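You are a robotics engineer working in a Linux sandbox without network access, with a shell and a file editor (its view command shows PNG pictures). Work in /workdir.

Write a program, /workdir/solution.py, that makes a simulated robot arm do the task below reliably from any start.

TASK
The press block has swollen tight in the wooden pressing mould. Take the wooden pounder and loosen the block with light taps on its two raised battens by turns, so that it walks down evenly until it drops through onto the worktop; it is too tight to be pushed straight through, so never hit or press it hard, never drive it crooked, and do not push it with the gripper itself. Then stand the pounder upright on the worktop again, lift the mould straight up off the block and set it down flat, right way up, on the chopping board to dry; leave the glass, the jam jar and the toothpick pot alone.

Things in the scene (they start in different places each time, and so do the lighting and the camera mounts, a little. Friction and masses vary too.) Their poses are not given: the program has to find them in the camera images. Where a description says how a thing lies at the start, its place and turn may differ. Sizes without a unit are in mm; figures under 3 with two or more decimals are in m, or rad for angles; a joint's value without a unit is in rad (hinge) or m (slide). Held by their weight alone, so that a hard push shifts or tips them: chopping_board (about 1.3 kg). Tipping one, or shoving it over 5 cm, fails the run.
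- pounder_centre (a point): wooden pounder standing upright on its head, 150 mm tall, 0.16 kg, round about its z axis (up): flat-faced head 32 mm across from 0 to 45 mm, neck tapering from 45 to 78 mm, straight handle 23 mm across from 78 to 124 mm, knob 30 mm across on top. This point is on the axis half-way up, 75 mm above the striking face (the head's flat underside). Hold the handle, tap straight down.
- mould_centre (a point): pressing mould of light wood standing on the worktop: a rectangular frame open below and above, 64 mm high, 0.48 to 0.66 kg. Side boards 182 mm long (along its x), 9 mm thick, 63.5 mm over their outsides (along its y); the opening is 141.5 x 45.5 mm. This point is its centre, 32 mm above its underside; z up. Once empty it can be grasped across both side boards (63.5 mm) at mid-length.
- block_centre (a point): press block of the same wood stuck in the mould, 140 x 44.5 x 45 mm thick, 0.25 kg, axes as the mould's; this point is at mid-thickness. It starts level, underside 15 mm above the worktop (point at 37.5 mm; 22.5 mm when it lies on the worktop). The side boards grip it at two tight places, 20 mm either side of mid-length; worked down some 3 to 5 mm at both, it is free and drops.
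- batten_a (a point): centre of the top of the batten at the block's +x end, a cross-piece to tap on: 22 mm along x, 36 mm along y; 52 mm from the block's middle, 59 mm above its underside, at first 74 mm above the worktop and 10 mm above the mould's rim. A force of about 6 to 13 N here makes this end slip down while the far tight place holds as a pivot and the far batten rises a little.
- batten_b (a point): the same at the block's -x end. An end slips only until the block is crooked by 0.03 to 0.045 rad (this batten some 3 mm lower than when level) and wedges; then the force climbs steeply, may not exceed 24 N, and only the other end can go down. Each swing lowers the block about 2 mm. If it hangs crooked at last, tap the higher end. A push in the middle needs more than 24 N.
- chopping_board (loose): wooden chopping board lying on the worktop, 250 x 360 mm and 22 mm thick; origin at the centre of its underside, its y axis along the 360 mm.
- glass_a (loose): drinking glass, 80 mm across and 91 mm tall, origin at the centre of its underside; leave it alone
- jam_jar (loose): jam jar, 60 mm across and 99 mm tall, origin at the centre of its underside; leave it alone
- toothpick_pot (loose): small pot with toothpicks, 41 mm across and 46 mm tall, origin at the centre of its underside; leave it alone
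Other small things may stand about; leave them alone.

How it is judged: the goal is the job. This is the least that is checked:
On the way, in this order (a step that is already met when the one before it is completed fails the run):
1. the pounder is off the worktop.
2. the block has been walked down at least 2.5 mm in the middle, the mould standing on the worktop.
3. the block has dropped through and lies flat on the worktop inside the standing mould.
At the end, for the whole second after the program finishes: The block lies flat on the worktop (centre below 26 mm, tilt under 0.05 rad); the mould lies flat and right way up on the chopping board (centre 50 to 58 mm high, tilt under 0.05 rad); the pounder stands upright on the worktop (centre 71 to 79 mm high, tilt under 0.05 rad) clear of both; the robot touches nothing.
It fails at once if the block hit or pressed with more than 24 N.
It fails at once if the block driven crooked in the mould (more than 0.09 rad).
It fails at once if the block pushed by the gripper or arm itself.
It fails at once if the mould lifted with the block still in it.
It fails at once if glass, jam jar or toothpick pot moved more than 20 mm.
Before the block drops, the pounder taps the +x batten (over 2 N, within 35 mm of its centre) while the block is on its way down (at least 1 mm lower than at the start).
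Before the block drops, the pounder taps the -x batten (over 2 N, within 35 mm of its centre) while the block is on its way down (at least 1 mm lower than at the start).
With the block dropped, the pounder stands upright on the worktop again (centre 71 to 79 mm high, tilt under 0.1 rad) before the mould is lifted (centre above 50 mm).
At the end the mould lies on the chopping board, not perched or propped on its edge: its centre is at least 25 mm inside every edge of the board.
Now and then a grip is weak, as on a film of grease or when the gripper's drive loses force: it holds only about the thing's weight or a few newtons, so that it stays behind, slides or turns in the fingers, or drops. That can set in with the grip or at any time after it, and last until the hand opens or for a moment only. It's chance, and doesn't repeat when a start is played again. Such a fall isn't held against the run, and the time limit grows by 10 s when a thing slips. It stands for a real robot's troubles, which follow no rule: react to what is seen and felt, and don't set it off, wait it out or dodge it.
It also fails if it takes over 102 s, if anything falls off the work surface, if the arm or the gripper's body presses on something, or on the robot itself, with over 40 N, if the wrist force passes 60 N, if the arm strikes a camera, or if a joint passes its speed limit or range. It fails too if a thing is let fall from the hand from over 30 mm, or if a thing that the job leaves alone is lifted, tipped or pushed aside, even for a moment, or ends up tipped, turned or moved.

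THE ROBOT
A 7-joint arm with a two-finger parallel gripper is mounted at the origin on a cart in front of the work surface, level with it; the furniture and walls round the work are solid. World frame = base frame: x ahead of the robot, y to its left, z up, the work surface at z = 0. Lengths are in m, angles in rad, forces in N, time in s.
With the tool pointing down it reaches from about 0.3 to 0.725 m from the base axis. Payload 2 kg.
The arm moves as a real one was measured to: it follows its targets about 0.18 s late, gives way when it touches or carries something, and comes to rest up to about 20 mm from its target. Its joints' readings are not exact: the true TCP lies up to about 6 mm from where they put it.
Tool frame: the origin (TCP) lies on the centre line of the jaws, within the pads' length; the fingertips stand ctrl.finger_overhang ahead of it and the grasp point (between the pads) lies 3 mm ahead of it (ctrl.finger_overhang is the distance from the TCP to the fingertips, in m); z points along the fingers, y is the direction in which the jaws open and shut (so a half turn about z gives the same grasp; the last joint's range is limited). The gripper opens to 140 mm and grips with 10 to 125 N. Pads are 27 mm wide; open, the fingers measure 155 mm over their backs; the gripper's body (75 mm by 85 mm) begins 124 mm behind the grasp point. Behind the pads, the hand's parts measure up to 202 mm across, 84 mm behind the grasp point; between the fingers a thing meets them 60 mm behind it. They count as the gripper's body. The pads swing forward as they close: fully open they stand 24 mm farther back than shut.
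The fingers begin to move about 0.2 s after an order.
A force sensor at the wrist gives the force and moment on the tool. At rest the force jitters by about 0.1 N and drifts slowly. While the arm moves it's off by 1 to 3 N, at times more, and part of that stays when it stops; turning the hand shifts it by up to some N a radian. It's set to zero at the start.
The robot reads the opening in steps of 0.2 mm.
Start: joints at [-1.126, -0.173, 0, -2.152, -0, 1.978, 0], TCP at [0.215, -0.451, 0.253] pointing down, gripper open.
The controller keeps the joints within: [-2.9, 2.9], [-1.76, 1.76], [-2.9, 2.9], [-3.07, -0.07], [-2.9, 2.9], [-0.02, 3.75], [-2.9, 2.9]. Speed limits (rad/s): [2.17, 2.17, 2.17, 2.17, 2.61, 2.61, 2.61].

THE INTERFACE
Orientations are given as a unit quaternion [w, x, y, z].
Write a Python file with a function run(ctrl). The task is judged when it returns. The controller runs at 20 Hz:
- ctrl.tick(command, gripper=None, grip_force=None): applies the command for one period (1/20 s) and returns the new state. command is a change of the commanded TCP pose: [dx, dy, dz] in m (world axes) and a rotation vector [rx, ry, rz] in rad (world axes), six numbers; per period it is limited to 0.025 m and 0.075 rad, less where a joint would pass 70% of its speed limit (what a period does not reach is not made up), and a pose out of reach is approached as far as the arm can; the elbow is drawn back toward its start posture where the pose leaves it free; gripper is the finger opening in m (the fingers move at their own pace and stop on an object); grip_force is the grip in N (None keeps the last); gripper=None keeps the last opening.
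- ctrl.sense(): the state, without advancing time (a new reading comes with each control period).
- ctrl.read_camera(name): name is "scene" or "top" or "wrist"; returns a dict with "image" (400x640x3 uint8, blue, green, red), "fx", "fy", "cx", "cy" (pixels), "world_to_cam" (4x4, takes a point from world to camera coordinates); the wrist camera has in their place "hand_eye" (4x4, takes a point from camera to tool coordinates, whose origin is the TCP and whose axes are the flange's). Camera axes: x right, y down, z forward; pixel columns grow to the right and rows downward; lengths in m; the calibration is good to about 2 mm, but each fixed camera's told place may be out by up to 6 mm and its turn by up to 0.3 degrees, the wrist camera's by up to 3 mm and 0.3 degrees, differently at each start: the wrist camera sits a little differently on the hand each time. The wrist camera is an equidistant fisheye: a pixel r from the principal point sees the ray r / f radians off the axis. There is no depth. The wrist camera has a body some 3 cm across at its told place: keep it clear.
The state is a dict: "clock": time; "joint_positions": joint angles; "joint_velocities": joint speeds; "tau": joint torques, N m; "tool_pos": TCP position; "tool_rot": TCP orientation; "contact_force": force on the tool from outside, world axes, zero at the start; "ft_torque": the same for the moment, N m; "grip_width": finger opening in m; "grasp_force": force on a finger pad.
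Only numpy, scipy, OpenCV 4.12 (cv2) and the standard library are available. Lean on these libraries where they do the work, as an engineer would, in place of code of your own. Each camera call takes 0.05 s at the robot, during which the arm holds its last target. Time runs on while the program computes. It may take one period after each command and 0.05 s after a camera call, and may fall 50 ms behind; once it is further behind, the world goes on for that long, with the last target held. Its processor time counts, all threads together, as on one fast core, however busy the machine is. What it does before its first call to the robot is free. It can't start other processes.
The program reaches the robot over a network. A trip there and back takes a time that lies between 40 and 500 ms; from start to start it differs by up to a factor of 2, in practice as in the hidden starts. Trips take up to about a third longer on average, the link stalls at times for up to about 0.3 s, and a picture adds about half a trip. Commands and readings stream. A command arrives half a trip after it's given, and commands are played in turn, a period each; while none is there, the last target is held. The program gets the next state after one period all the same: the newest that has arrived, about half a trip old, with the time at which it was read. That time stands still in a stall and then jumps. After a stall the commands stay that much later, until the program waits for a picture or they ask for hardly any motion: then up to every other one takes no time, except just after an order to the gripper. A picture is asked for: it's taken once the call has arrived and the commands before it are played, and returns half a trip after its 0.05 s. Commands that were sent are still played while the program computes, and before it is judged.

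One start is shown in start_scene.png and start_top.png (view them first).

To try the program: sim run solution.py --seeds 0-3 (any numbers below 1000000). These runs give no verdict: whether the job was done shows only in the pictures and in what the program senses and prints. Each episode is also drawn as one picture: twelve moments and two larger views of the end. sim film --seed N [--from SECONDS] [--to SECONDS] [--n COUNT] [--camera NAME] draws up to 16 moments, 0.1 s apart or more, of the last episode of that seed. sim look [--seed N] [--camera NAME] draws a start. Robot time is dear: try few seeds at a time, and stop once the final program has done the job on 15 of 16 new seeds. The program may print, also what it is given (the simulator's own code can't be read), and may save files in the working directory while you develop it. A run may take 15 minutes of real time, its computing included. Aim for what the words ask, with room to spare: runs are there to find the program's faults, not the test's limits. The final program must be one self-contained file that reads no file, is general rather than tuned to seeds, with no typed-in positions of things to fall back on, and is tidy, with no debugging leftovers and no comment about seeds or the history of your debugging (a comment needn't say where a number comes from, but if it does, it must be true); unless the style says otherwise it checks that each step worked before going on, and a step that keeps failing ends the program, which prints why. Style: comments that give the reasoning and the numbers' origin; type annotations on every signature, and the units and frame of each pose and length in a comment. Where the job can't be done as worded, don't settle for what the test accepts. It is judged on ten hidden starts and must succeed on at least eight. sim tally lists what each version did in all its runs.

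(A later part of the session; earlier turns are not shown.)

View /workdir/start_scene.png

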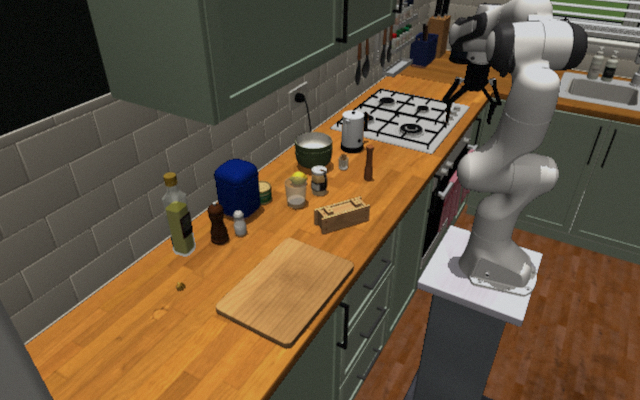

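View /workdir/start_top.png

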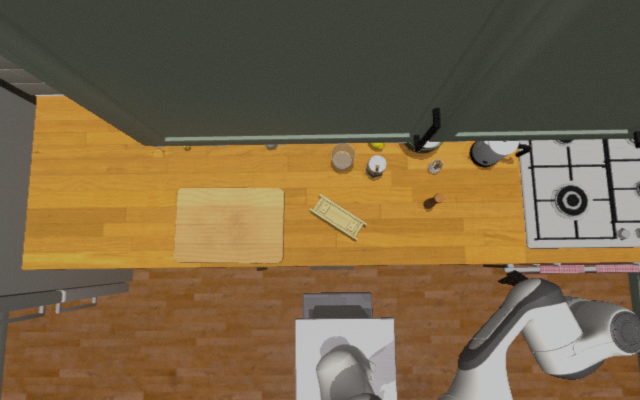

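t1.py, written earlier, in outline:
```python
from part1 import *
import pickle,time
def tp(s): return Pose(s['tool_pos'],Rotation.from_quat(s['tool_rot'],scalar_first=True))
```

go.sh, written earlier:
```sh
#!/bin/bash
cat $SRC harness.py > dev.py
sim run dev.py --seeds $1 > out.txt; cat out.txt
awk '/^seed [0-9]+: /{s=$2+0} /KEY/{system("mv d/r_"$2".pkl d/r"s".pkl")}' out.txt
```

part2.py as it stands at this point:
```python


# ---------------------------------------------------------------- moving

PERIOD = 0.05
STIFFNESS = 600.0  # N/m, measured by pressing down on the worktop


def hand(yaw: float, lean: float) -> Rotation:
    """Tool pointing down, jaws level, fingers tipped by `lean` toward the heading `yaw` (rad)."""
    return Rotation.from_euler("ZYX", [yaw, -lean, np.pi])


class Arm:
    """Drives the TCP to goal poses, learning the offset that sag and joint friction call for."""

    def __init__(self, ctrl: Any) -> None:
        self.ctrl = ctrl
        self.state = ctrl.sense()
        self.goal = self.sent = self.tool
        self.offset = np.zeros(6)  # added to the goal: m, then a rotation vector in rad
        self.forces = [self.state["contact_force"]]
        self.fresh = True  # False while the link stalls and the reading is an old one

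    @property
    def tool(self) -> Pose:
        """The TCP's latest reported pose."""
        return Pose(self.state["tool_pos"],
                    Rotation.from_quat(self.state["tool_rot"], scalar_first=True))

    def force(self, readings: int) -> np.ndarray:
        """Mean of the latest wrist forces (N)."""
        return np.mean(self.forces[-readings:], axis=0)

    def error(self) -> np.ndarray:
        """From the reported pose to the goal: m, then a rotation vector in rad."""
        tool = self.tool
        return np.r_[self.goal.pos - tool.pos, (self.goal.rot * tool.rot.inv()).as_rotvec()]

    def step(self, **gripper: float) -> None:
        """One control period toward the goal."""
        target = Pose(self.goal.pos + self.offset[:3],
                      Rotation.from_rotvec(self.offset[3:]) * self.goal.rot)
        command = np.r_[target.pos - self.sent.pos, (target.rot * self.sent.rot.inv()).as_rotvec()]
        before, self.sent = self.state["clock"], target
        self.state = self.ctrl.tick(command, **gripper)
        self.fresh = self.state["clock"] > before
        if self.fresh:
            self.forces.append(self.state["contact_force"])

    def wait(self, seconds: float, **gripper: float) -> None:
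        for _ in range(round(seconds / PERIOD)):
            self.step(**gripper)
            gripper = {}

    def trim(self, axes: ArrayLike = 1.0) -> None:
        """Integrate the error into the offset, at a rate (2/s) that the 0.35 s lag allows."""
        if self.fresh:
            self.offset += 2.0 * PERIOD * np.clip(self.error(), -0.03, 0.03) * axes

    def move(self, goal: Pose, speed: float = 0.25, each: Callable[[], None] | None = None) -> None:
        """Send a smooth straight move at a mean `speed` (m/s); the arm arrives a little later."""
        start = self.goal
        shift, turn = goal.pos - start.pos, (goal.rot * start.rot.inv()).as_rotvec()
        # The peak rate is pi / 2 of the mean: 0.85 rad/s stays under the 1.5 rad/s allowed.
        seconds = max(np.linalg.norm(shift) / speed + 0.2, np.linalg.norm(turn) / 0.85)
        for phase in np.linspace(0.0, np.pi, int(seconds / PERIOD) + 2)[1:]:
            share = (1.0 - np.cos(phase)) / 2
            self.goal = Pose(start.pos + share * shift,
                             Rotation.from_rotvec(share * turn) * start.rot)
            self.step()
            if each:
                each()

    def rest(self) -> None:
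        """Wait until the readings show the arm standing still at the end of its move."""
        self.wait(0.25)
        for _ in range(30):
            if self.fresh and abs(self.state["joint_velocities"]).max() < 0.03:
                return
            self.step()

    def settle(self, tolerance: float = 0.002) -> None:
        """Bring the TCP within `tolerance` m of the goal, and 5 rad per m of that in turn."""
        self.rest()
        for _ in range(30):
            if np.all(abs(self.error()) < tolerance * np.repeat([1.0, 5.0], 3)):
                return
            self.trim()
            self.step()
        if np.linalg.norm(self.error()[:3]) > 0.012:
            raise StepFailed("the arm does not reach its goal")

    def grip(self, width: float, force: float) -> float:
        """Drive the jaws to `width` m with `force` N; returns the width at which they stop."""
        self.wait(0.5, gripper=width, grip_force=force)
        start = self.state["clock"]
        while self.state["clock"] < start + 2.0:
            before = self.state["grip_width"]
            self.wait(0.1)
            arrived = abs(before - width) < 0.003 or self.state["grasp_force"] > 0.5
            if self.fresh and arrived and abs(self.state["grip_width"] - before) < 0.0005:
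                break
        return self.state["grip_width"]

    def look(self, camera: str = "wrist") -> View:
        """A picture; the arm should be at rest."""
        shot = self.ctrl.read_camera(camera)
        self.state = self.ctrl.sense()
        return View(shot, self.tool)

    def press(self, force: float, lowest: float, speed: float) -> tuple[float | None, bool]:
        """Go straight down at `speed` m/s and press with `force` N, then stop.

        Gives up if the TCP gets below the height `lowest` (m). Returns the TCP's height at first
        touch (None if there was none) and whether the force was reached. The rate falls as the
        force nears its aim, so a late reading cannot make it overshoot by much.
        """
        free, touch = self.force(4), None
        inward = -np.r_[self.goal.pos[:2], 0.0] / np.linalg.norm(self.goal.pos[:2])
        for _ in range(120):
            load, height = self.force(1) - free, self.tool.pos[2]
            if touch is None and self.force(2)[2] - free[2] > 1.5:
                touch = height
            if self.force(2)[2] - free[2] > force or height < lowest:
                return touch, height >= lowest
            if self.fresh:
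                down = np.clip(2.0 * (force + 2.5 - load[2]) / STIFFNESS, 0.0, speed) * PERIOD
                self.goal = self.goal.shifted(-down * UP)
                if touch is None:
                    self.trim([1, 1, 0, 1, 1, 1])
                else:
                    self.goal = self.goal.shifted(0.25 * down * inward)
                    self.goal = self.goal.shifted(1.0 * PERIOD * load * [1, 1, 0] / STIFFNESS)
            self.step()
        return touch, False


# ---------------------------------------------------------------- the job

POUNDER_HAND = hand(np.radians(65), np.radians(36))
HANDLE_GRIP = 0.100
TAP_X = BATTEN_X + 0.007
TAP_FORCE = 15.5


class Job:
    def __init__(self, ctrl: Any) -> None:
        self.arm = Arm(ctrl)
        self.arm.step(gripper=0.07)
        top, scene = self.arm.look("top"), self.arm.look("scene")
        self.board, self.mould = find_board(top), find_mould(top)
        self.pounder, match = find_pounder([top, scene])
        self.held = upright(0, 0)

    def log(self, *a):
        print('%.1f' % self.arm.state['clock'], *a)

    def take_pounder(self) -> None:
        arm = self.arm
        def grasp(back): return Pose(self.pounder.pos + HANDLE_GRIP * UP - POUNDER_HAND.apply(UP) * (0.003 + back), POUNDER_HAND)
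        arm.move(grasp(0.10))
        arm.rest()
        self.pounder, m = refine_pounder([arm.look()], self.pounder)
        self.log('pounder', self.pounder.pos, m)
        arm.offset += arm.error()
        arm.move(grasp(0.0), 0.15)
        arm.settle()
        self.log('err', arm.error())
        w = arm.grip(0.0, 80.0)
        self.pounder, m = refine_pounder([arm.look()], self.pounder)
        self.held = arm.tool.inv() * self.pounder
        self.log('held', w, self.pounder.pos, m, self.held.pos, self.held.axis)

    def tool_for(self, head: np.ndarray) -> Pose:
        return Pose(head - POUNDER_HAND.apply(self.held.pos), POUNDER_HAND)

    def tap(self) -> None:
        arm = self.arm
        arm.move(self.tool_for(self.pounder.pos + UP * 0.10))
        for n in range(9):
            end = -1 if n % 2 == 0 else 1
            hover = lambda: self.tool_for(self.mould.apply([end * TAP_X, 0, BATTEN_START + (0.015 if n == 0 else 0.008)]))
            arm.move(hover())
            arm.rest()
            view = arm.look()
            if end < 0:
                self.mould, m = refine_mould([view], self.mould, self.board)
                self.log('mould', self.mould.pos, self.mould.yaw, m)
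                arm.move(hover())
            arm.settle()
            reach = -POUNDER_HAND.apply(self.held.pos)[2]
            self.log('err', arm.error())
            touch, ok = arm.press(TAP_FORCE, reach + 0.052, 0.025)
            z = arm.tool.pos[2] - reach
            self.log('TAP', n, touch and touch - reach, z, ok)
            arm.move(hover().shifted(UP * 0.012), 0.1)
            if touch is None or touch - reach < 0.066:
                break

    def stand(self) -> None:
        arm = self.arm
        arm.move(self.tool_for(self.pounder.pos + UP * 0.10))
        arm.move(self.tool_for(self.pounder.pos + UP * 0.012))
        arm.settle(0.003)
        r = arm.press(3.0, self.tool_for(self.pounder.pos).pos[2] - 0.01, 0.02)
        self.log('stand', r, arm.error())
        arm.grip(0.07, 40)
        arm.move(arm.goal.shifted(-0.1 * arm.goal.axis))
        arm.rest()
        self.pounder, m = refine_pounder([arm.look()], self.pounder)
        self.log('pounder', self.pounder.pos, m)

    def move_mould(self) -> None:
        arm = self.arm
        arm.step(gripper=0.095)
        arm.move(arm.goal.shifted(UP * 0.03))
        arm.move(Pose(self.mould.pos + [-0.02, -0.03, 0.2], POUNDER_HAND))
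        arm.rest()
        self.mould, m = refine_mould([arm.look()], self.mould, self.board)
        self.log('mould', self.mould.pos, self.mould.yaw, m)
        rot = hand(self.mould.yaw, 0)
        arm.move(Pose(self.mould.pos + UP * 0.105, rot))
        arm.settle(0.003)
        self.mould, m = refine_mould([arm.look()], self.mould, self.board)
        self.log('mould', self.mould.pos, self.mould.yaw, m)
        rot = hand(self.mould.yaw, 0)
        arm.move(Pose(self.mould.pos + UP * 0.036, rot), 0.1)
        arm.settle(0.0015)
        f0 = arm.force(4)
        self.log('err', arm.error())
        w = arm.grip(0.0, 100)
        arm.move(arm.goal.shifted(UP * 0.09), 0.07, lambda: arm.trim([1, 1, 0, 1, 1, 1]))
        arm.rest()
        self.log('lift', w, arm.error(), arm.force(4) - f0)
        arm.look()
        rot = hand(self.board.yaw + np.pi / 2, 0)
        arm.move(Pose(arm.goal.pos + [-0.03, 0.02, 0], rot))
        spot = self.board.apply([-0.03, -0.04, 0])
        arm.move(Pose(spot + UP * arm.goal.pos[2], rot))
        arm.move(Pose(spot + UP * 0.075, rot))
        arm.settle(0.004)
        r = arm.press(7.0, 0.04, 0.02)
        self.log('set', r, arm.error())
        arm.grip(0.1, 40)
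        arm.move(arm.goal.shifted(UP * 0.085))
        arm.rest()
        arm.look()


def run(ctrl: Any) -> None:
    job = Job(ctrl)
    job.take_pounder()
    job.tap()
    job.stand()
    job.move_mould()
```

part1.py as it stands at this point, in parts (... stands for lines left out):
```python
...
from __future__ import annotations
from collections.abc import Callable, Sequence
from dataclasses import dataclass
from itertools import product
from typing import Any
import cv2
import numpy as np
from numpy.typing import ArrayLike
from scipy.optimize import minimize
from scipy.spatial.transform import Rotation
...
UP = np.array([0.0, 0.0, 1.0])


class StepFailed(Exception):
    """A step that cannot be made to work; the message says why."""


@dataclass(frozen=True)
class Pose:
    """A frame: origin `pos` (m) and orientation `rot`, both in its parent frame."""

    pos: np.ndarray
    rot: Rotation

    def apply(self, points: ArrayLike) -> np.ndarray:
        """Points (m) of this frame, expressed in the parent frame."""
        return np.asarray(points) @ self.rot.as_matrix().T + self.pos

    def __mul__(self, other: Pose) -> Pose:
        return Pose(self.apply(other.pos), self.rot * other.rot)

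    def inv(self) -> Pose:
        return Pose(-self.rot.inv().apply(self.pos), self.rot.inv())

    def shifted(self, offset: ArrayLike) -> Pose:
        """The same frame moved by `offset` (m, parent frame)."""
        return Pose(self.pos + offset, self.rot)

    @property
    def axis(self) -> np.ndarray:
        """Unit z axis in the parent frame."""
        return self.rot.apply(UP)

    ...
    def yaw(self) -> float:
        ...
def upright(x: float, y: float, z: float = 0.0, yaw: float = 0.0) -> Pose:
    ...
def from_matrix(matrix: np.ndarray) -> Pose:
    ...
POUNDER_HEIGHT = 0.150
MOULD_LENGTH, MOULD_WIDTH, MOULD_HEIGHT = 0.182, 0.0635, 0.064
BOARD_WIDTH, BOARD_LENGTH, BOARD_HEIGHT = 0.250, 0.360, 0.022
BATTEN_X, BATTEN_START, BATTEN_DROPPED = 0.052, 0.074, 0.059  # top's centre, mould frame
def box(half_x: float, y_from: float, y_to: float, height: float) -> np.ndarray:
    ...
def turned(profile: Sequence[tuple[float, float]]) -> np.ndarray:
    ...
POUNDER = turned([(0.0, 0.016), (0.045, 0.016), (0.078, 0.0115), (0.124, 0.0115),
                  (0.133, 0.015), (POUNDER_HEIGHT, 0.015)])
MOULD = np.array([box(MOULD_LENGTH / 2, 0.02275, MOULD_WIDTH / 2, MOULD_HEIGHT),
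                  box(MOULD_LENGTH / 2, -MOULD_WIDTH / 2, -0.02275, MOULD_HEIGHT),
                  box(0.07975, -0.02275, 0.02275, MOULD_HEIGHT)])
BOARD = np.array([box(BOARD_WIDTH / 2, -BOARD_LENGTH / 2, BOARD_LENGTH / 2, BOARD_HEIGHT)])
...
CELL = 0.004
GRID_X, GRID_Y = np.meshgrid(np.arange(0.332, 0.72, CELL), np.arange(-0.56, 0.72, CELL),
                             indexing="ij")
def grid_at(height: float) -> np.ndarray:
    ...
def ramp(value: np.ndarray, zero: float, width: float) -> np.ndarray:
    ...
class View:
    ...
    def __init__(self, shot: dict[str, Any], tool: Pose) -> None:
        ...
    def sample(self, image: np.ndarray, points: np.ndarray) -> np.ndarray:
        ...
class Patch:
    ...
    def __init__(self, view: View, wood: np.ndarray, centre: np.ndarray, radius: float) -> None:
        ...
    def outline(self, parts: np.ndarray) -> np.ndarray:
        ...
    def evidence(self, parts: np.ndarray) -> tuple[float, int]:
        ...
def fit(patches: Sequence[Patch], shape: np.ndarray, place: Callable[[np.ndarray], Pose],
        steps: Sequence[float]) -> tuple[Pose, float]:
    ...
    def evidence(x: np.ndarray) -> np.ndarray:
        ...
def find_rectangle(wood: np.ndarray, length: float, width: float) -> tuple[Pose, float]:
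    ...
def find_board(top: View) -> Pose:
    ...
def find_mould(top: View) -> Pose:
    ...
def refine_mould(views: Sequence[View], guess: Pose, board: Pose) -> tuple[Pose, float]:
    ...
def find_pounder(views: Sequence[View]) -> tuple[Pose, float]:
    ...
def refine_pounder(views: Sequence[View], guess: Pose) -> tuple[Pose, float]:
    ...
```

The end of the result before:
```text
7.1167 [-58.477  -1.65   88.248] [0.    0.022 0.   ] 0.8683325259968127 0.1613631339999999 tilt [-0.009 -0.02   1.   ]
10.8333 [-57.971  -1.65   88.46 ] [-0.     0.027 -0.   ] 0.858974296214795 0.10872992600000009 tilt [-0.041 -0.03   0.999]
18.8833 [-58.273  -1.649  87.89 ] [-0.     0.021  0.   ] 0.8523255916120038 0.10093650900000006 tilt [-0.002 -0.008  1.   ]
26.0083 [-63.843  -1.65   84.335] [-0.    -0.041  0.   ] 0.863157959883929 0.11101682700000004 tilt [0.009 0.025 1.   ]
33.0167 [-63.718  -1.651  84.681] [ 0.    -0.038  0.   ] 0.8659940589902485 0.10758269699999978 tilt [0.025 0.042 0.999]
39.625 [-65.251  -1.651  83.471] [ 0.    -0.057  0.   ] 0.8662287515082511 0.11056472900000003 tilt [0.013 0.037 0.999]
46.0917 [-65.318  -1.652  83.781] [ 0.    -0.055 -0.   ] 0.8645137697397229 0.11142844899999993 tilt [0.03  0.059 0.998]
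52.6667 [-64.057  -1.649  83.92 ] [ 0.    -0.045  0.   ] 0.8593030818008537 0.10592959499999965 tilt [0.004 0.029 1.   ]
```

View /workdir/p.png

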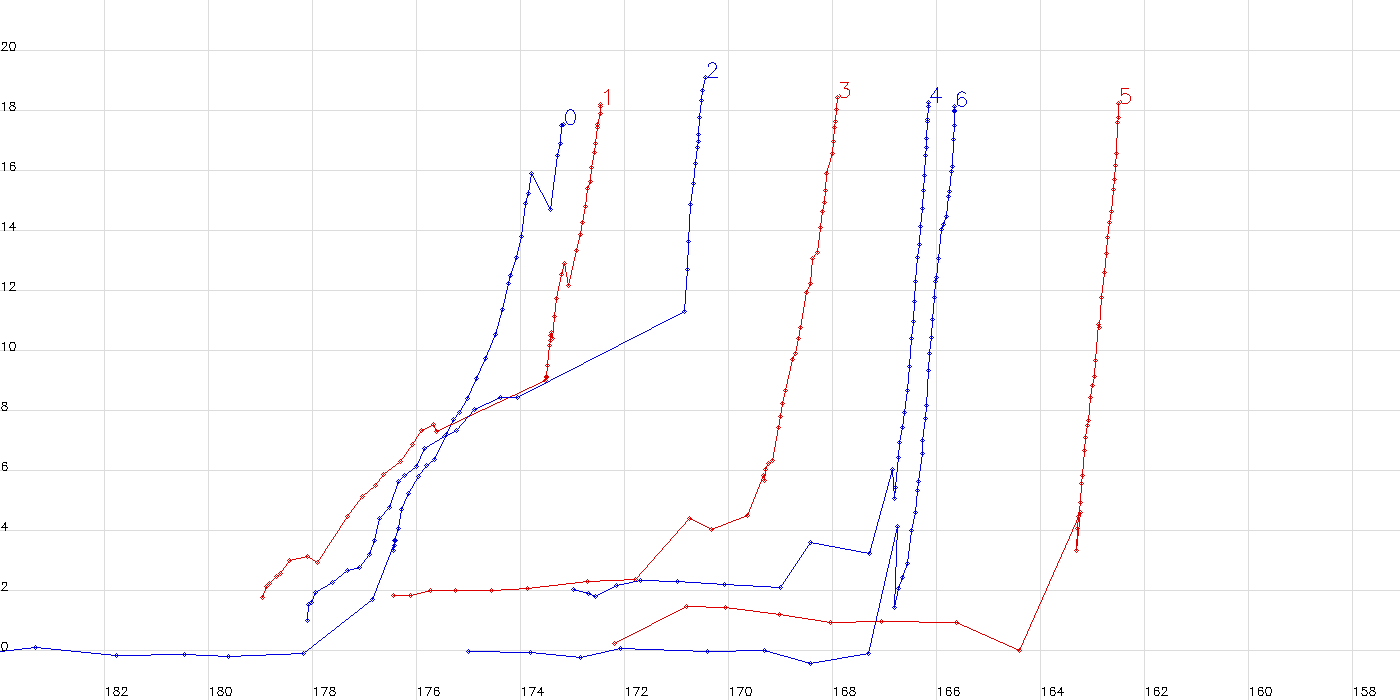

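```bash
cd /workdir; cat > t3.py <<'E'
from t1 import *
np.set_printoptions(precision=3,suppress=True)
log,pics=pickle.load(open('d/r0.pkl','rb'));p2=pickle.load(open('d/p2.pkl','rb'))[1]
print([(n,round(s['clock'],1)) for n,c,s in pics])
b=upright(.4844,.4009,0,-.07);rows=[]
for (n,c,s),h in((p2[0],.074),(pics[12],.059)):
    V=View(c,tp(s));m,mm=refine_mould([V],upright(.479,.026,0,1.353),b)
    Y,X=np.mgrid[-.04:.04:.0002,-.1:.1:.0002];pts=m.apply(np.dstack([X,Y,X*0+h]))
    d=V.sample(cv2.medianBlur(np.uint8(np.clip(V.blue,0,1)*255),13)/np.float32(255)-V.blue,pts)
    for sx in(-1,1):
      for sy in(-1,1):
        k=(abs(X-sx*.052)<.008)&(abs(Y-sy*.009)<.007);w=np.maximum(d-.08,0)*k;print(h,(X*w).sum()/w.sum()*1e3,(Y*w).sum()/w.sum()*1e3,(d*k).max())
    rows.append(V.sample(c['image'],pts))
cv2.imwrite('p.png',np.vstack(rows))
rows=[]
for n,c,s in pics[-3:]:
    V=View(c,tp(s));rows.append(np.hstack([c['image'],cv2.cvtColor(np.uint8(np.clip(V.blue-.2,0,.5)*510),8)]))
cv2.imwrite('m.png',np.vstack(rows))
E
python3 t3.py
```

View /workdir/p.png

View /workdir/m.png

```text
[('top', 0.2), ('scene', 0.4), ('wrist', 3.8), ('wrist', 7.1), ('wrist', 10.8), ('wrist', 18.9), ('wrist', 26.0), ('wrist', 33.0), ('wrist', 39.6), ('wrist', 46.1), ('wrist', 52.7), ('wrist', 65.0), ('wrist', 68.8), ('wrist', 72.3), ('wrist', 78.6), ('wrist', 88.7)]
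0.074 -50.85943516000136 -9.176379808268663 0.2819886
0.074 -50.941531728923465 9.180421306222783 0.2829921
0.074 53.87915278174069 -9.027123000739339 0.25084013
0.074 53.946566084378865 9.138985733271651 0.24150676
0.059 -50.7608980545805 -9.229571784415718 0.27730215
0.059 -50.58833659811783 9.04352582783949 0.2847246
0.059 54.05010806560415 -9.118311751867537 0.25506973
0.059 54.234248598511854 9.036374560286003 0.26089415
```

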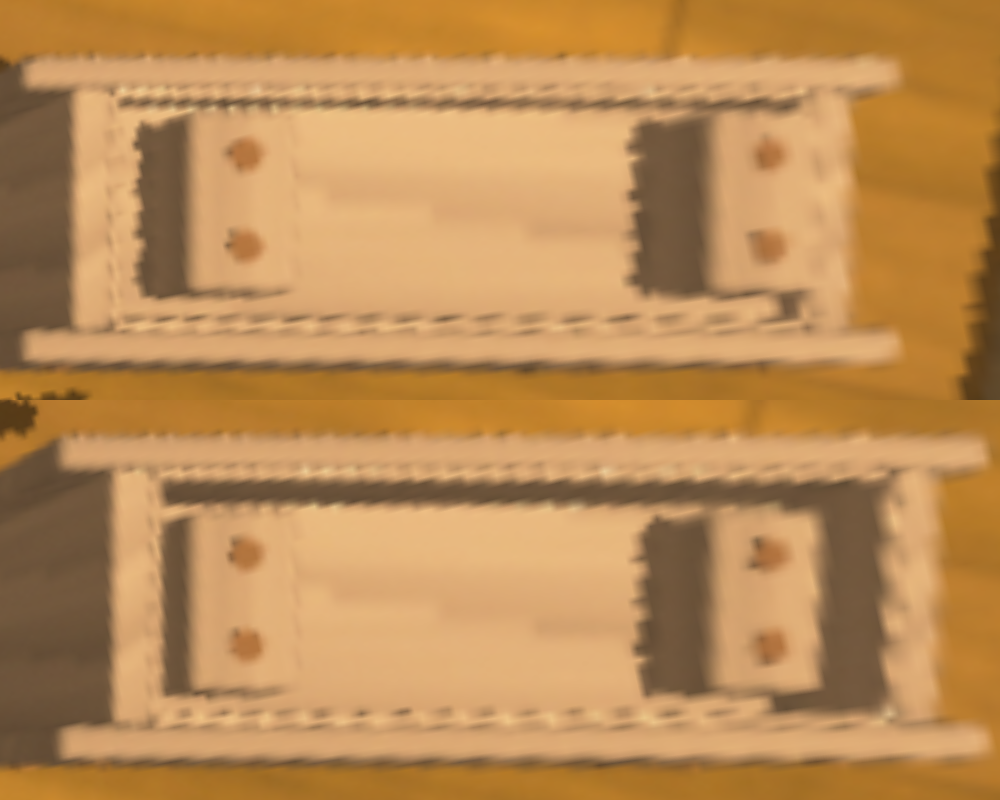

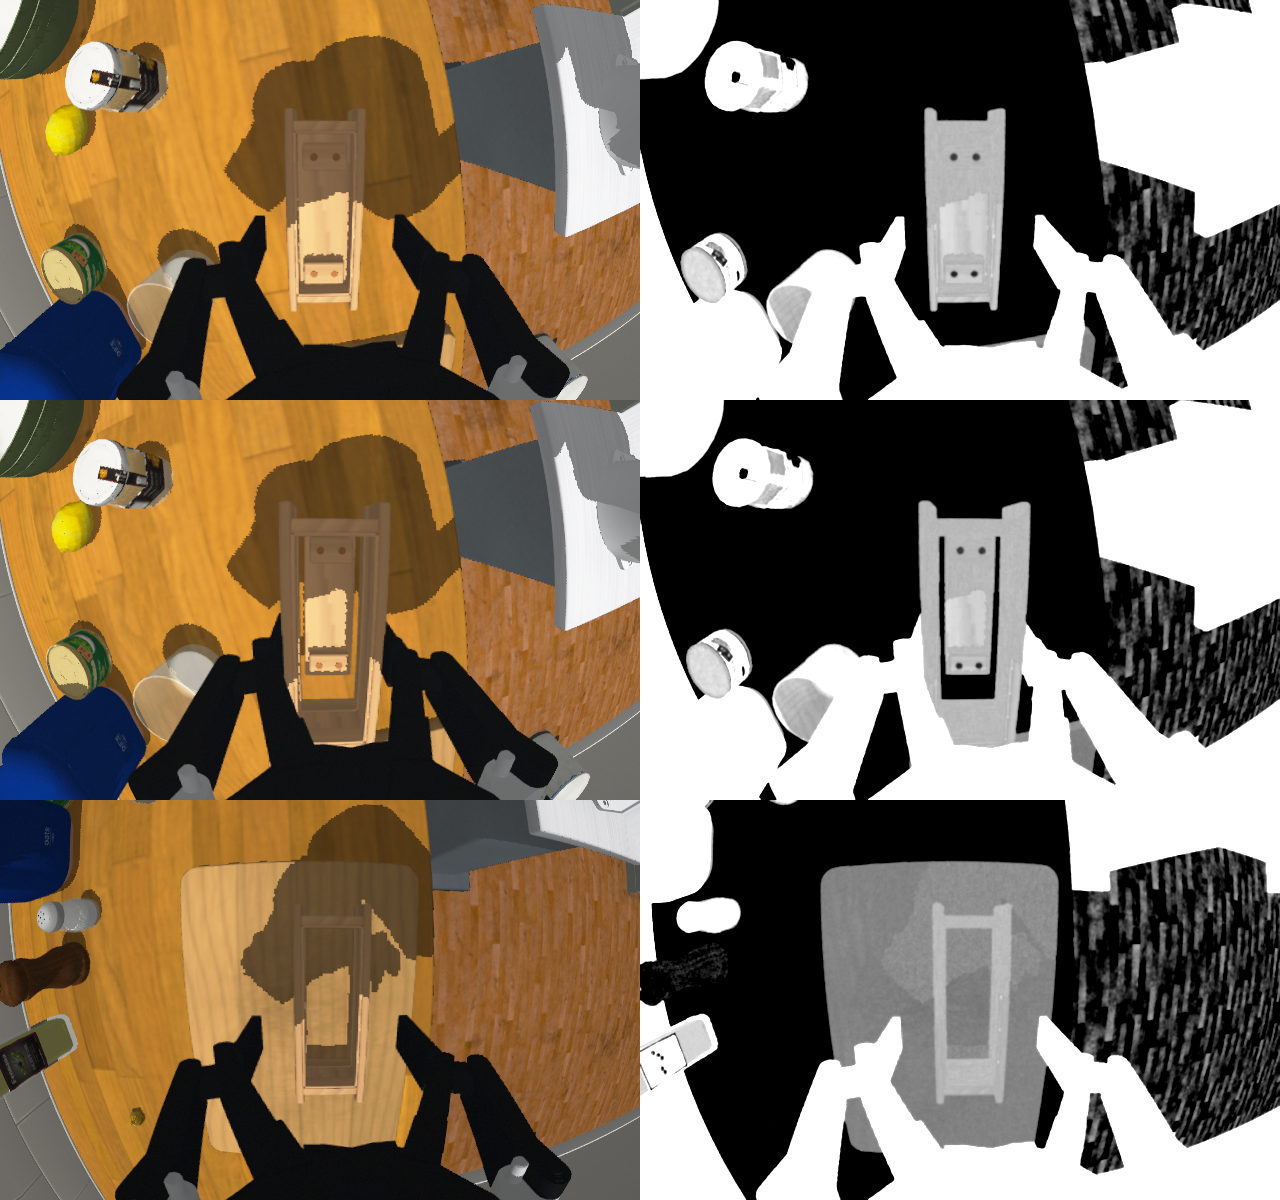

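```bash
cd /workdir; python3 - <<'E'
s=open('part1.py').read()
s+='''

def batten_heights(view: View, mould: Pose) -> np.ndarray:
    """Heights (m) of the two battens' tops in a slanting view; NaN for one that is not seen.

    Each batten has two dark dowel heads, 9 mm either side of its centre (measured). The height is
    the one at which both fall on dark spots in the picture.
    """
    spots = cv2.blur(view.blue, (13, 13)) - cv2.blur(view.blue, (3, 3))
    heights = np.arange(BATTEN_DROPPED - 0.006, BATTEN_START + 0.006, 0.0005)
    found = []
    for x in (-BATTEN_X, BATTEN_X):
        dowels = mould.apply([[[x, y, z] for y in (-0.009, 0.009)] for z in heights])
        depth = view.sample(spots, dowels).mean(axis=1)
        found.append(heights[depth.argmax()] if depth.max() > 0.06 else np.nan)
    return np.array(found)


def shift_in_hand(view: View, wood: np.ndarray, shape: np.ndarray, tool: Pose,
                  held: Pose) -> tuple[np.ndarray, float]:
    """How a thing is seen to lie against its pose `held` (tool frame): see `slipped`; and match."""
    patch = Patch(view, wood, (tool * held).apply(shape.mean(axis=(0, 1))), 0.125)
    pose, match = fit([patch], shape, lambda p: tool * slipped(held, p), [0.08, 0.006])
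    seen = tool.inv() * pose
    turn = (seen.rot * held.rot.inv()).as_rotvec()[1]
    return np.array([turn, (seen.pos - slipped(held, [turn, 0.0]).pos) @ seen.axis]), match


def slipped(held: Pose, shift: ArrayLike) -> Pose:
    """A pose in the tool frame after the slips that flat pads allow a thing to make.

    `shift` is a turn (rad) about the jaws' axis and a slide (m) up the thing's own z axis.
    """
    turn, slide = shift
    return Pose(np.zeros(3), Rotation.from_rotvec([0.0, turn, 0.0])) * held * upright(0, 0, slide)
'''
open('part1.py','w').write(s)
s=open('part2.py').read()
s=s[:s.index('    def move(self, goal')]
s+='''    def move(self, goal: Pose, speed: float = 0.25, via: np.ndarray | None = None,
             trim: ArrayLike = 0.0) -> None:
        """Send a smooth move at a mean `speed` (m/s); the arm arrives a little later.

        The path is straight, or a parabola that rounds off a corner at the point `via` (m). The
        axes marked in `trim`, which the move must leave alone, are corrected on the way.
        """
        start = self.goal
        via = (start.pos + goal.pos) / 2 if via is None else via
        length = np.linalg.norm(np.diff([start.pos, via, goal.pos], axis=0), axis=1).sum()
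        turn = (goal.rot * start.rot.inv()).as_rotvec()
        # The peak rate is pi / 2 of the mean: 0.85 rad/s stays under the 1.5 rad/s allowed.
        seconds = max(length / speed + 0.2, np.linalg.norm(turn) / 0.85)
        for phase in np.linspace(0.0, np.pi, int(seconds / PERIOD) + 2)[1:]:
            u = (1.0 - np.cos(phase)) / 2
            self.goal = Pose((1 - u) ** 2 * start.pos + 2 * u * (1 - u) * via + u ** 2 * goal.pos,
                             Rotation.from_rotvec(u * turn) * start.rot)
            self.trim(trim)
            self.step()

    def rest(self) -> None:
        """Wait until the readings show the arm standing still at the end of its move."""
        self.wait(0.25)
        for _ in range(30):
            if self.fresh and abs(self.state["joint_velocities"]).max() < 0.04:
                return
            self.step()

    def settle(self, tolerance: ArrayLike) -> None:
        """Bring the errors (m along x, y, z, then rad) within `tolerance`, or as near as 1.5 s do."""
        self.rest()
        for _ in range(30):
            if np.all(abs(self.error()) < tolerance):
                return
            self.trim()
            self.step()
        if np.linalg.norm(self.error()[:3]) > 0.012:
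            raise StepFailed("the arm does not reach its goal")

    def grip(self, width: float, force: float) -> float:
        """Drive the jaws to `width` m with `force` N; returns the width at which they stop."""
        self.wait(0.45, gripper=width, grip_force=force)
        for _ in range(20):
            before = self.state["grip_width"]
            self.wait(0.1)
            squeezing = width < before and self.state["grasp_force"] > 0.5
            arrived = squeezing or abs(before - width) < 0.003
            if self.fresh and arrived and abs(self.state["grip_width"] - before) < 0.0005:
                break
        return self.state["grip_width"]

    def holds(self, width: float) -> bool:
        """Whether the jaws are shut on something about `width` m across."""
        return -0.005 < self.state["grip_width"] - width < 0.009

    def look(self, camera: str = "wrist") -> View:
        """A picture; the arm should be at rest."""
        shot = self.ctrl.read_camera(camera)
        self.state = self.ctrl.sense()
        return View(shot, self.tool)

    def press(self, free: np.ndarray, force: float, lowest: float, speed: float,
              enough: Callable[[Touch], bool] | None = None) -> Touch:
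        """Go straight down at `speed` m/s until pressing with `force` N, or `enough` says so.

        `free` is the wrist force (N) out of contact. Gives up if the TCP gets below the height
        `lowest` (m). The rate falls as the force nears its aim, so that the readings' age makes
        it overshoot by only 1 to 2 N (measured).
        """
        touch = Touch([], [])
        for _ in range(120):
            load, height = self.force(2) - free, self.tool.pos[2]
            if self.fresh:
                touch.loads.append(load[2])
                touch.heights.append(height)
                touch.firm = load[2] > force or bool(enough and enough(touch))
                if touch.firm or height < lowest:
                    break
                down = np.clip(2.0 * (force + 2.0 - load[2]) / STIFFNESS, 0.0, speed) * PERIOD
                if load[2] < CONTACT:
                    self.trim(ALL_BUT_HEIGHT)
                else:  # keep the push vertical: lean against the drift and yield to what is left
                    self.goal = self.goal.shifted(
                        down * PRESS_DRIFT + 1.5 * PERIOD * load * [1, 1, 0] / STIFFNESS)
                self.goal = self.goal.shifted(-down * UP)
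            self.step()
        return touch
'''
s=s.replace('''class Arm:''','''@dataclass
class Touch:
    """What one downward press felt."""

    heights: list[float]  # of the TCP (m), reading by reading
    loads: list[float]  # upward force (N) at those heights
    firm: bool = False  # it ended on something solid

    @property
    def first(self) -> float:
        """TCP height (m) at which contact began, or the last height if there was none."""
        return next((z for z, f in zip(self.heights, self.loads) if f > CONTACT), self.heights[-1])

    def wedged(self) -> bool:
        """Whether a batten has given way by 2 mm and then stood while the force rose by 3 N."""
        stood = [f for z, f in zip(self.heights, self.loads) if z < self.heights[-1] + 0.0005]
        return self.first - self.heights[-1] > 0.002 and stood[-1] > max(stood[0] + 3.0, 7.0)


class Arm:''')
s=s.replace('''on the worktop
''','''on the worktop
# A plain downward order also pushes sideways; this level shift per m of it cancels that (measured).
PRESS_DRIFT = np.array([-0.35, -0.12, 0.0])
CONTACT = 1.2  # N; in a slow move the force reading wanders by about 0.5 N (measured)
ALL_BUT_HEIGHT = np.array([1, 1, 0, 1, 1, 1])
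''',1)
open('part2.py','w').write(s)
E
cat > part3.py <<'E'


# ---------------------------------------------------------------- the job

POUNDER_HAND = hand(np.radians(65), np.radians(36))
HANDLE_GRIP, HANDLE_WIDTH = 0.100, 0.023
GRASP_AHEAD = 0.003
POUNDER_OPENING, MOULD_OPENING = 0.07, 0.095
GRIP_FORCE = 120.0
TRAVEL_HEIGHT = BATTEN_START + 0.022
TAP_FORCE = 13.5
MOULD_GRIP = 0.036
MOULD_LIFT = BATTEN_DROPPED + 0.014


class Job:
    def __init__(self, ctrl: Any) -> None:
        self.arm = Arm(ctrl)
        self.arm.step(gripper=POUNDER_OPENING)
        top, scene = self.arm.look("top"), self.arm.look("scene")
        self.board, self.mould = find_board(top), find_mould(top)
        self.pounder, match = find_pounder([top, scene])
        if match < 0.0:
            raise StepFailed("the pounder is not to be seen")
        self.end = -1
        self.tops = {-1: BATTEN_START, 1: BATTEN_START}

    def log(self, *a):
        print('%.1f' % self.arm.state['clock'], *a)

    def handle(self, back: float = 0.0) -> Pose:
        axis = POUNDER_HAND.apply(UP)
        return Pose(self.pounder.pos + (HANDLE_GRIP + back / 4) * UP - (GRASP_AHEAD + back) * axis, POUNDER_HAND)

    def sight_pounder(self) -> bool:
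        self.arm.move(self.handle(back=0.10))
        self.arm.rest()
        self.pounder, match = refine_pounder([self.arm.look()], self.pounder)
        self.log('pounder', self.pounder.pos, match)
        return match > 0.5

    def take_pounder(self) -> bool:
        arm = self.arm
        arm.offset += arm.error() * ALL_BUT_HEIGHT
        arm.move(self.handle(), 0.17)
        arm.settle([0.003, 0.003, 0.003, 0.012, 0.012, 0.03])
        self.log('err', arm.error())
        arm.grip(0.0, GRIP_FORCE)
        if not arm.holds(HANDLE_WIDTH):
            return False
        view = arm.look()
        self.pounder, m = refine_pounder([view], self.pounder)
        self.gripped = self.held = arm.tool.inv() * self.pounder
        self.zero, m2 = shift_in_hand(view, view.brown, POUNDER, arm.tool, self.held)
        self.shift = np.zeros(2)
        self.log('held', arm.state['grip_width'], arm.state['grasp_force'], self.pounder.pos, m, self.held.pos, self.zero, m2)
        arm.move(self.tool_for(self.pounder.pos + UP * 0.05), 0.2)
        return True

    def tool_for(self, face: np.ndarray) -> Pose:
        return upright(*face) * self.held.inv()

    def track(self, view: View) -> tuple[np.ndarray, float]:
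        shift, m = shift_in_hand(view, view.brown, POUNDER, self.arm.tool, slipped(self.gripped, self.shift))
        change = shift - self.zero
        self.shift = self.shift + change
        self.held = slipped(self.gripped, self.shift)
        self.log('shift', self.shift, m, self.arm.state['grasp_force'], self.arm.state['grip_width'])
        return change, m

    def tap(self) -> bool:
        arm = self.arm
        def over(h): return self.tool_for(self.mould.apply([self.end * BATTEN_X, 0, h]))
        arm.move(over(TRAVEL_HEIGHT), via=self.tool_for(self.pounder.pos + UP * 0.13).pos)
        full = False
        for n in range(12):
            arm.rest()
            free = arm.force(4)
            view = arm.look()
            self.track(view)
            if self.end < 0:
                self.mould, m = refine_mould([view], self.mould, self.board)
                self.log('mould', self.mould.pos, self.mould.yaw, m)
            error = arm.error()
            arm.offset += error * ALL_BUT_HEIGHT
            reach = over(0.0).pos[2]
            arm.move(over(self.tops[self.end] + 0.006 + max(error[2], -0.01)), 0.1)
            touch = arm.press(free, TAP_FORCE, reach + BATTEN_DROPPED - 0.005, 0.035, Touch.wedged)
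            face = (arm.tool * self.held)
            first, last = touch.first - reach, touch.heights[-1] - reach
            self.log('TAP', n, '%.4f %.4f %.1f' % (first, last, touch.loads[-1]), touch.firm, self.mould.inv().apply(face.pos), face.axis, arm.force(1) - free)
            arm.move(over(TRAVEL_HEIGHT), 0.25)
            if last < 0.0615 or first < 0.0655:
                return True
            self.tops[self.end] = last + 0.003
            self.end *= -1
            arm.move(over(TRAVEL_HEIGHT))

    def stand(self) -> None:
        arm = self.arm
        arm.move(self.tool_for(self.pounder.pos + UP * 0.03), via=self.tool_for(self.pounder.pos + UP * 0.17).pos)
        arm.rest()
        free = arm.force(4)
        self.track(arm.look())
        error = arm.error()
        arm.offset += error * ALL_BUT_HEIGHT
        arm.move(self.tool_for(self.pounder.pos + UP * (0.01 + error[2])), 0.1)
        r = arm.press(free, 2.5, self.tool_for(self.pounder.pos).pos[2] - 0.012, 0.025)
        self.pounder = upright(*(arm.tool * self.held).pos[:2])
        self.log('stand', r.firm, (arm.tool * self.held).pos, (arm.tool * self.held).axis)
        arm.grip(POUNDER_OPENING, 40)

    def move_mould(self) -> None:
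        arm = self.arm
        arm.step(gripper=MOULD_OPENING)
        arm.move(Pose(self.mould.pos + [-0.02, -0.03, 0.2], POUNDER_HAND))
        arm.rest()
        view = arm.look()
        self.mould, m = refine_mould([view], self.mould, self.board)
        self.log('mould', self.mould.pos, self.mould.yaw, m, batten_heights(view, self.mould))
        arm.move(Pose(self.mould.pos + UP * 0.105, hand(self.mould.yaw, 0)))
        arm.rest()
        self.mould, m = refine_mould([arm.look()], self.mould, self.board)
        self.log('mould', self.mould.pos, self.mould.yaw, m, arm.error())
        arm.offset += arm.error() * ALL_BUT_HEIGHT
        arm.move(Pose(self.mould.pos + UP * MOULD_GRIP, hand(self.mould.yaw, 0)), 0.1)
        arm.settle([0.002, 0.002, 0.004, 0.008, 0.008, 0.015])
        f0 = arm.force(4)
        self.log('err', arm.error())
        w = arm.grip(0.0, GRIP_FORCE)
        held = arm.tool.inv() * self.mould
        z0 = arm.tool.pos[2]
        arm.move(arm.goal.shifted(UP * (MOULD_LIFT + 0.016)), 0.08, trim=ALL_BUT_HEIGHT)
        arm.rest()
        view = arm.look()
        self.log('lift', w, arm.state['grasp_force'], arm.tool.pos[2] - z0, arm.error(), arm.force(4) - f0, shift_in_hand(view, view.pale, MOULD, arm.tool, held))
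        rot = hand(self.board.yaw + np.pi / 2, 0)
        spot = self.board.apply([-0.03, -0.04, 0])
        here = arm.goal.pos
        arm.move(Pose(spot + UP * here[2], rot), via=np.array([min(here[0], spot[0]) - 0.01, here[1], here[2]]))
        arm.rest()
        free = arm.force(4)
        arm.offset += arm.error() * ALL_BUT_HEIGHT
        arm.move(arm.goal.shifted(-UP * (arm.tool.pos[2] - z0 - BOARD_HEIGHT - 0.008)), 0.12)
        r = arm.press(free, 6.0, z0, 0.035)
        self.log('set', r.firm, r.heights[-1] - z0, arm.error())
        arm.grip(MOULD_OPENING, 40)
        arm.move(arm.goal.shifted(UP * 0.10))
        arm.rest()
        arm.look()


def run(ctrl: Any) -> None:
    job = Job(ctrl)
    job.sight_pounder()
    job.take_pounder()
    job.tap()
    job.stand()
    job.sight_pounder()
    job.move_mould()
E
SRC="part1.py part2.py part3.py" ./go.sh 8-11
```

```text
seed 8: ran (62.38 s, 0.69 s of it while the program computed)
  peaks (forces smoothed over 0.04 s; joint_speed as a share of its limit): {'wrist_N': 16.74, 'joint_speed': 0.55}
  printed:
    5.0 pounder [ 0.4245 -0.3215  0.    ] 0.8196629675423767
    7.5 err [-0.0028 -0.0007 -0.0005  0.002   0.0064  0.0048]
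    8.6 held 0.019885 99.02569920731807 [ 0.4262 -0.3201  0.    ] 0.8030483720584689 [-0.0595  0.0002  0.0858] [ 0.0339 -0.0022] 0.8569130503041187
    11.9 shift [ 0.0081 -0.0001] 0.8363203786029053 99.0416247424456 0.019885
    11.9 mould [0.4621 0.0376 0.    ] 1.77188463464077 0.8559627790800165
    13.8 TAP 0 0.0736 0.0713 12.9 True [-0.0508 -0.0006  0.0714] [-0.0002 -0.0168  0.9999] [-1.123  -0.6697 13.2329]
    17.0 shift [ 0.0044 -0.    ] 0.8543016628042324 99.07252183871721 0.019885
    19.1 TAP 1 0.0765 0.0704 13.8 True [ 0.0563 -0.0006  0.0705] [-0.0259 -0.0275  0.9993] [-3.2311 -1.0479 14.0611]
    21.3 shift [ 0.0027 -0.0003] 0.837375399526486 103.58204195255192 0.01968
    21.3 mould [0.4616 0.0359 0.    ] 1.77337253999145 0.8791676504385394
    23.2 TAP 2 0.0734 0.0677 12.7 True [-0.053  -0.0009  0.0678] [-0.009  -0.0188  0.9998] [-3.1766 -0.5661 13.3718]
    25.2 shift [ 0.0006 -0.    ] 0.8506577552030853 103.59717919100191 0.01968
    27.2 TAP 3 0.0716 0.0656 10.1 True [0.0588 0.0016 0.0657] [-0.0149 -0.029   0.9995] [-2.205  -1.5984 10.5024]
    29.4 shift [ 0.0082 -0.0003] 0.8367181121864029 103.59615321585767 0.01968
    29.4 mould [0.4616 0.0356 0.    ] 1.774670209423812 0.8800162986539035
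    31.5 TAP 4 0.0939 0.0588 7.0 True [-0.0535 -0.0017  0.0588] [-0.0114 -0.0131  0.9998] [-2.8479 -0.4024 11.9999]
    36.1 shift [-0.0026 -0.0001] 0.8433972530011129 103.58900839367809 0.01968
    38.1 stand True [ 0.4258 -0.3187 -0.0002] [ 0.0028 -0.0029  1.    ]
    40.4 pounder [ 0.4242 -0.3203  0.    ] 0.8146648855662469
    44.4 mould [0.4607 0.0352 0.    ] 1.7721671642027883 0.9560999186052418 [0.0595 0.06  ]
    47.6 mould [0.4634 0.0371 0.    ] 1.7729655031808365 0.9606901007362229 [ 0.0096  0.002  -0.006   0.0007 -0.0079 -0.0165]
    50.3 err [-0.0018  0.0002 -0.0012  0.0014  0.0002  0.    ]
    53.2 lift 0.0615 121.42157791037562 0.07090795952953381 [0.0011 0.0031 0.0187 0.0115 0.003  0.001 ] [ 0.1286  0.1536 -5.1671] (array([-0.0425, -0.0004]), 0.7622794983849333)
    58.6 set True 0.022023423952013503 [-0.0062 -0.0059 -0.0066 -0.0057  0.0054  0.0142]
    KEY 83910593
seed 9: ran (61.08 s, 0.86 s of it while the program computed)
  peaks (forces smoothed over 0.04 s; joint_speed as a share of its limit): {'wrist_N': 14.09, 'joint_speed': 0.53}
  printed:
    3.9 pounder [ 0.4749 -0.3093  0.    ] 0.2389532067948035
    5.9 err [-0.0027  0.0023  0.0029 -0.0031 -0.0017 -0.0035]
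    6.8 held 0.022755 103.21374397346517 [ 0.4754 -0.3099  0.    ] 0.4237505294137625 [-0.0603 -0.0011  0.0834] [ 0.0775 -0.0042] 0.5190059941732847
    10.9 shift [-0.0496 -0.0003] 0.8111825775374287 103.54840691565187 0.022755
    10.9 mould [ 0.5127 -0.029   0.    ] 1.9966268578498834 0.8972252848855476
    13.0 TAP 0 0.0731 0.0705 14.0 True [-0.0506 -0.0019  0.0705] [-0.0248 -0.0256  0.9994] [-1.9133 -0.3888 14.2611]
    16.1 shift [-0.0935 -0.0008] 0.6723525645283595 103.28994729483384 0.022345
    18.2 TAP 1 0.0734 0.0696 13.7 True [ 0.0589 -0.0031  0.0697] [-0.0231 -0.0371  0.999 ] [-2.4315  0.4538 13.7251]
    20.0 shift [-0.1069 -0.0007] 0.7973151988561573 103.2495977502549 0.022345
    20.0 mould [ 0.5124 -0.0288  0.    ] 2.0010000830766614 0.9070114422656673
    22.0 TAP 2 0.0732 0.0674 12.3 True [-0.0516  0.0041  0.0674] [-0.0048 -0.0151  0.9999] [-2.1578  0.1801 12.4304]
    23.9 shift [-0.1108 -0.0008] 0.6746031920258417 103.3264654444065 0.022345
    25.7 TAP 3 0.0726 0.0650 10.1 True [ 0.0578 -0.0012  0.0651] [-0.0111 -0.0246  0.9996] [-1.6046 -0.248  10.4488]
    27.7 shift [-0.1004 -0.0004] 0.8022589909182046 103.37686384795234 0.022345
    27.7 mould [ 0.5121 -0.0286  0.    ] 2.0007133545922935 0.9109603392834577
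    29.3 TAP 4 0.0693 0.0624 7.7 True [-0.0515  0.0044  0.0624] [0.0062 0.0014 1.    ] [-1.8226  0.9697  7.9785]
    31.0 shift [-0.0966 -0.0011] 0.6962784899462942 103.3404464191699 0.022345
    32.6 TAP 5 0.0650 0.0615 7.5 True [ 0.0548 -0.0013  0.0615] [-0.0075 -0.0144  0.9999] [-1.7375 -0.797   7.8165]
    37.3 shift [-0.0432 -0.0006] 0.4767125097552591 103.35279549326515 0.022345
    39.1 stand True [ 0.474  -0.3096 -0.0007] [0.006  0.0007 1.    ]
    41.0 pounder [ 0.4707 -0.312   0.    ] 0.23659707982156702
    44.5 mould [ 0.5129 -0.0296  0.    ] 2.0010748571984505 0.9369942504839536 [0.059  0.0595]
    46.3 mould [ 0.5161 -0.0301  0.    ] 1.9988208118955029 0.9636377974485103 [ 0.0104 -0.0012 -0.003  -0.0036 -0.0239  0.0215]
    49.4 err [-0.0008  0.0018  0.0023  0.0071 -0.0015 -0.005 ]
    51.9 lift 0.0615 121.24022227157184 0.07656557968850494 [0.0031 0.0007 0.0146 0.0028 0.0007 0.0012] [ 0.058  -0.0664 -4.4088] (array([-0.0181,  0.0038]), 0.6820957833153309)
    57.5 set True 0.021912126028369387 [-0.0056 -0.0046 -0.0031 -0.0045  0.0064  0.    ]
    KEY 82571178
seed 10: ran (58.77 s, 0.71 s of it while the program computed)
  peaks (forces smoothed over 0.04 s; joint_speed as a share of its limit): {'wrist_N': 16.85, 'joint_speed': 0.57}
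  printed:
    4.1 pounder [ 0.4424 -0.2607  0.    ] 0.787659507490735
    6.5 err [-0.001   0.0021  0.0022 -0.0115 -0.0057 -0.0154]
    7.8 held 0.019065 112.20175033586202 [ 0.4501 -0.2623  0.    ] 0.7449379593804442 [-0.056   0.0019  0.0829] [ 0.0289 -0.0036] 0.813940340106668
    11.8 shift [0.0091 0.0002] 0.808634967921085 112.22542357846237 0.019065
    11.8 mould [ 0.466  -0.0428  0.    ] 1.244819781319796 0.6678772352226251
    13.8 TAP 0 0.0740 0.0715 12.5 True [-0.0525  0.0015  0.0715] [ 0.0053 -0.0049  1.    ] [-0.1694  0.595  12.6427]
    15.7 shift [0.008  0.0002] 0.8085149550863922 112.3177629265274 0.019065
    17.5 TAP 1 0.0754 0.0705 12.1 True [0.0562 0.0019 0.0707] [-0.0297 -0.0229  0.9993] [-2.5033 -1.23   12.3327]
    19.3 shift [ 0.0061 -0.0002] 0.8080485101453959 113.17094263696845 0.01886
    19.3 mould [ 0.4659 -0.043   0.    ] 1.240755387388792 0.6737193376647043
    21.6 TAP 2 0.0728 0.0659 13.8 True [-0.0526  0.0026  0.0659] [-0.0027 -0.0187  0.9998] [-1.5772  0.525  14.24  ]
    23.4 shift [0.0038 0.0002] 0.8096963745551405 113.15516968410293 0.01886
    25.2 TAP 3 0.0707 0.0639 9.0 True [0.0563 0.0041 0.064 ] [-0.0104 -0.0199  0.9997] [-2.8492 -1.2916  9.4269]
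    27.1 shift [ 0.0084 -0.0001] 0.8077978668173735 113.24447818532576 0.01886
    27.1 mould [ 0.4662 -0.0431  0.    ] 1.2412718823946156 0.6800040080483422
    29.3 TAP 4 0.0665 0.0588 7.7 True [-0.0515 -0.0021  0.0588] [ 0.0003 -0.0055  1.    ] [-1.832   1.9447  8.853 ]
    33.5 shift [ 0.0015 -0.0003] 0.8107135284142732 113.93635992492818 0.01886
    35.6 stand True [ 0.4477 -0.262  -0.0004] [0.0013 0.0011 1.    ]
    37.8 pounder [ 0.4459 -0.2658  0.    ] 0.7836062820931806
    41.1 mould [ 0.4664 -0.0425  0.    ] 1.240476368229574 0.9561552062249554 [0.059  0.0595]
    43.9 mould [ 0.47   -0.0403  0.    ] 1.2414225100403509 0.9581406440734439 [ 0.0048 -0.0003 -0.0024 -0.0039  0.0216 -0.0202]
    46.5 err [-0.0013  0.0008 -0.0008  0.0019 -0.0077 -0.0003]
    49.3 lift 0.061294999999999995 121.51853960691369 0.07134923215410277 [0.0035 0.0012 0.016  0.0072 0.0021 0.0101] [-0.0276 -0.057  -5.5769] (array([ 0.1427, -0.0123]), 0.6952479298841368)
    54.8 set True 0.022593355173292487 [-0.001  -0.0011 -0.0055  0.0025 -0.0066 -0.0017]
    KEY 87756901
seed 11: ran (65.0 s, 0.91 s of it while the program computed)
  peaks (forces smoothed over 0.04 s; joint_speed as a share of its limit): {'wrist_N': 14.91, 'joint_speed': 0.54}
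  printed:
    4.4 pounder [ 0.5532 -0.26    0.    ] 0.7655057333966822
    6.9 err [-0.0028  0.0001 -0.0013  0.0014  0.005   0.005 ]
    7.9 held 0.02337 113.45546535914764 [ 0.5527 -0.2592  0.    ] 0.7680389838478944 [-0.0605 -0.0003  0.0852] [ 0.0354 -0.0034] 0.8425278676706542
    12.2 shift [ 0.0176 -0.0003] 0.8340304187206024 113.61474511882989 0.02337
    12.2 mould [0.437  0.0041 0.    ] 1.2491425849189701 0.6866705621703096
    14.3 TAP 0 0.0729 0.0704 13.6 True [-0.0533  0.0009  0.0704] [ 0.0054 -0.0043  1.    ] [-2.379  -0.1378 13.7768]
    16.3 shift [ 0.0159 -0.0002] 0.8464150165750552 114.18107937643072 0.02337
    18.3 TAP 1 0.0751 0.0702 13.2 True [0.0613 0.0002 0.0704] [-0.0346 -0.039   0.9986] [-2.5794 -1.1099 13.4668]
    20.4 shift [ 0.0171 -0.0002] 0.8393722971678685 114.2898562940536 0.02337
    20.4 mould [0.4378 0.0038 0.    ] 1.2506939276837286 0.69001063747541
    22.6 TAP 2 0.0726 0.0677 13.7 True [-0.0501  0.0007  0.0677] [-0.0056 -0.0164  0.9998] [-2.4939  1.5836 13.8777]
    24.5 shift [ 0.013  -0.0002] 0.8404659778504739 114.2969639916555 0.02337
    26.4 TAP 3 0.0730 0.0652 10.1 True [0.06   0.0017 0.0653] [-0.0196 -0.0316  0.9993] [-2.312  -1.1111 10.5439]
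    28.4 shift [ 0.0182 -0.0004] 0.8401798103829967 114.31994323414983 0.02337
    28.4 mould [0.438 0.004 0.   ] 1.2480244858043545 0.6941699825092552
    30.3 TAP 4 0.0670 0.0624 8.7 True [-0.0518 -0.0029  0.0624] [-0.0032 -0.0064  1.    ] [-2.3989  1.0507  9.1544]
    32.2 shift [ 0.0148 -0.    ] 0.8428754038975691 114.30778277252102 0.02337
    34.3 TAP 5 0.0593 0.0592 13.8 True [ 0.0597 -0.0015  0.0594] [-0.0263 -0.0302  0.9992] [-5.1663 -2.0004 14.1532]
    39.2 shift [ 0.012  -0.0001] 0.8486942441166746 114.30542816844536 0.02337
    41.2 stand True [ 0.5547 -0.2595 -0.    ] [-0.0016 -0.0032  1.    ]
    43.4 pounder [ 0.553  -0.2619  0.    ] 0.7398531484711517
    47.1 mould [0.4373 0.0037 0.    ] 1.2480938402076418 0.9652205472157772 [0.061  0.0605]
    50.0 mould [0.4413 0.0057 0.    ] 1.2475626691450163 0.9664836963431591 [ 0.0073  0.0017 -0.0075 -0.0015 -0.0081 -0.0023]
    53.5 err [-0.0019  0.0003 -0.0028  0.0011  0.0013  0.0004]
    56.5 lift 0.0615 121.38597188222775 0.07000444817707263 [ 0.0008  0.0021  0.0193  0.0087 -0.0027  0.0001] [ 0.275   0.1159 -4.8636] (array([0.0041, 0.0029]), 0.7183404019891194)
    61.5 set True 0.02200568901024272 [-0.0057 -0.003  -0.0016 -0.0009  0.009   0.0038]
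    KEY 82551768
seed 8 drawn, picture: /workdir/pics/film_39_8.png
seed 9 drawn, picture: /workdir/pics/film_39_9.png
seed 10 drawn, picture: /workdir/pics/film_39_10.png
seed 11 drawn, picture: /workdir/pics/film_39_11.png
4 run
```

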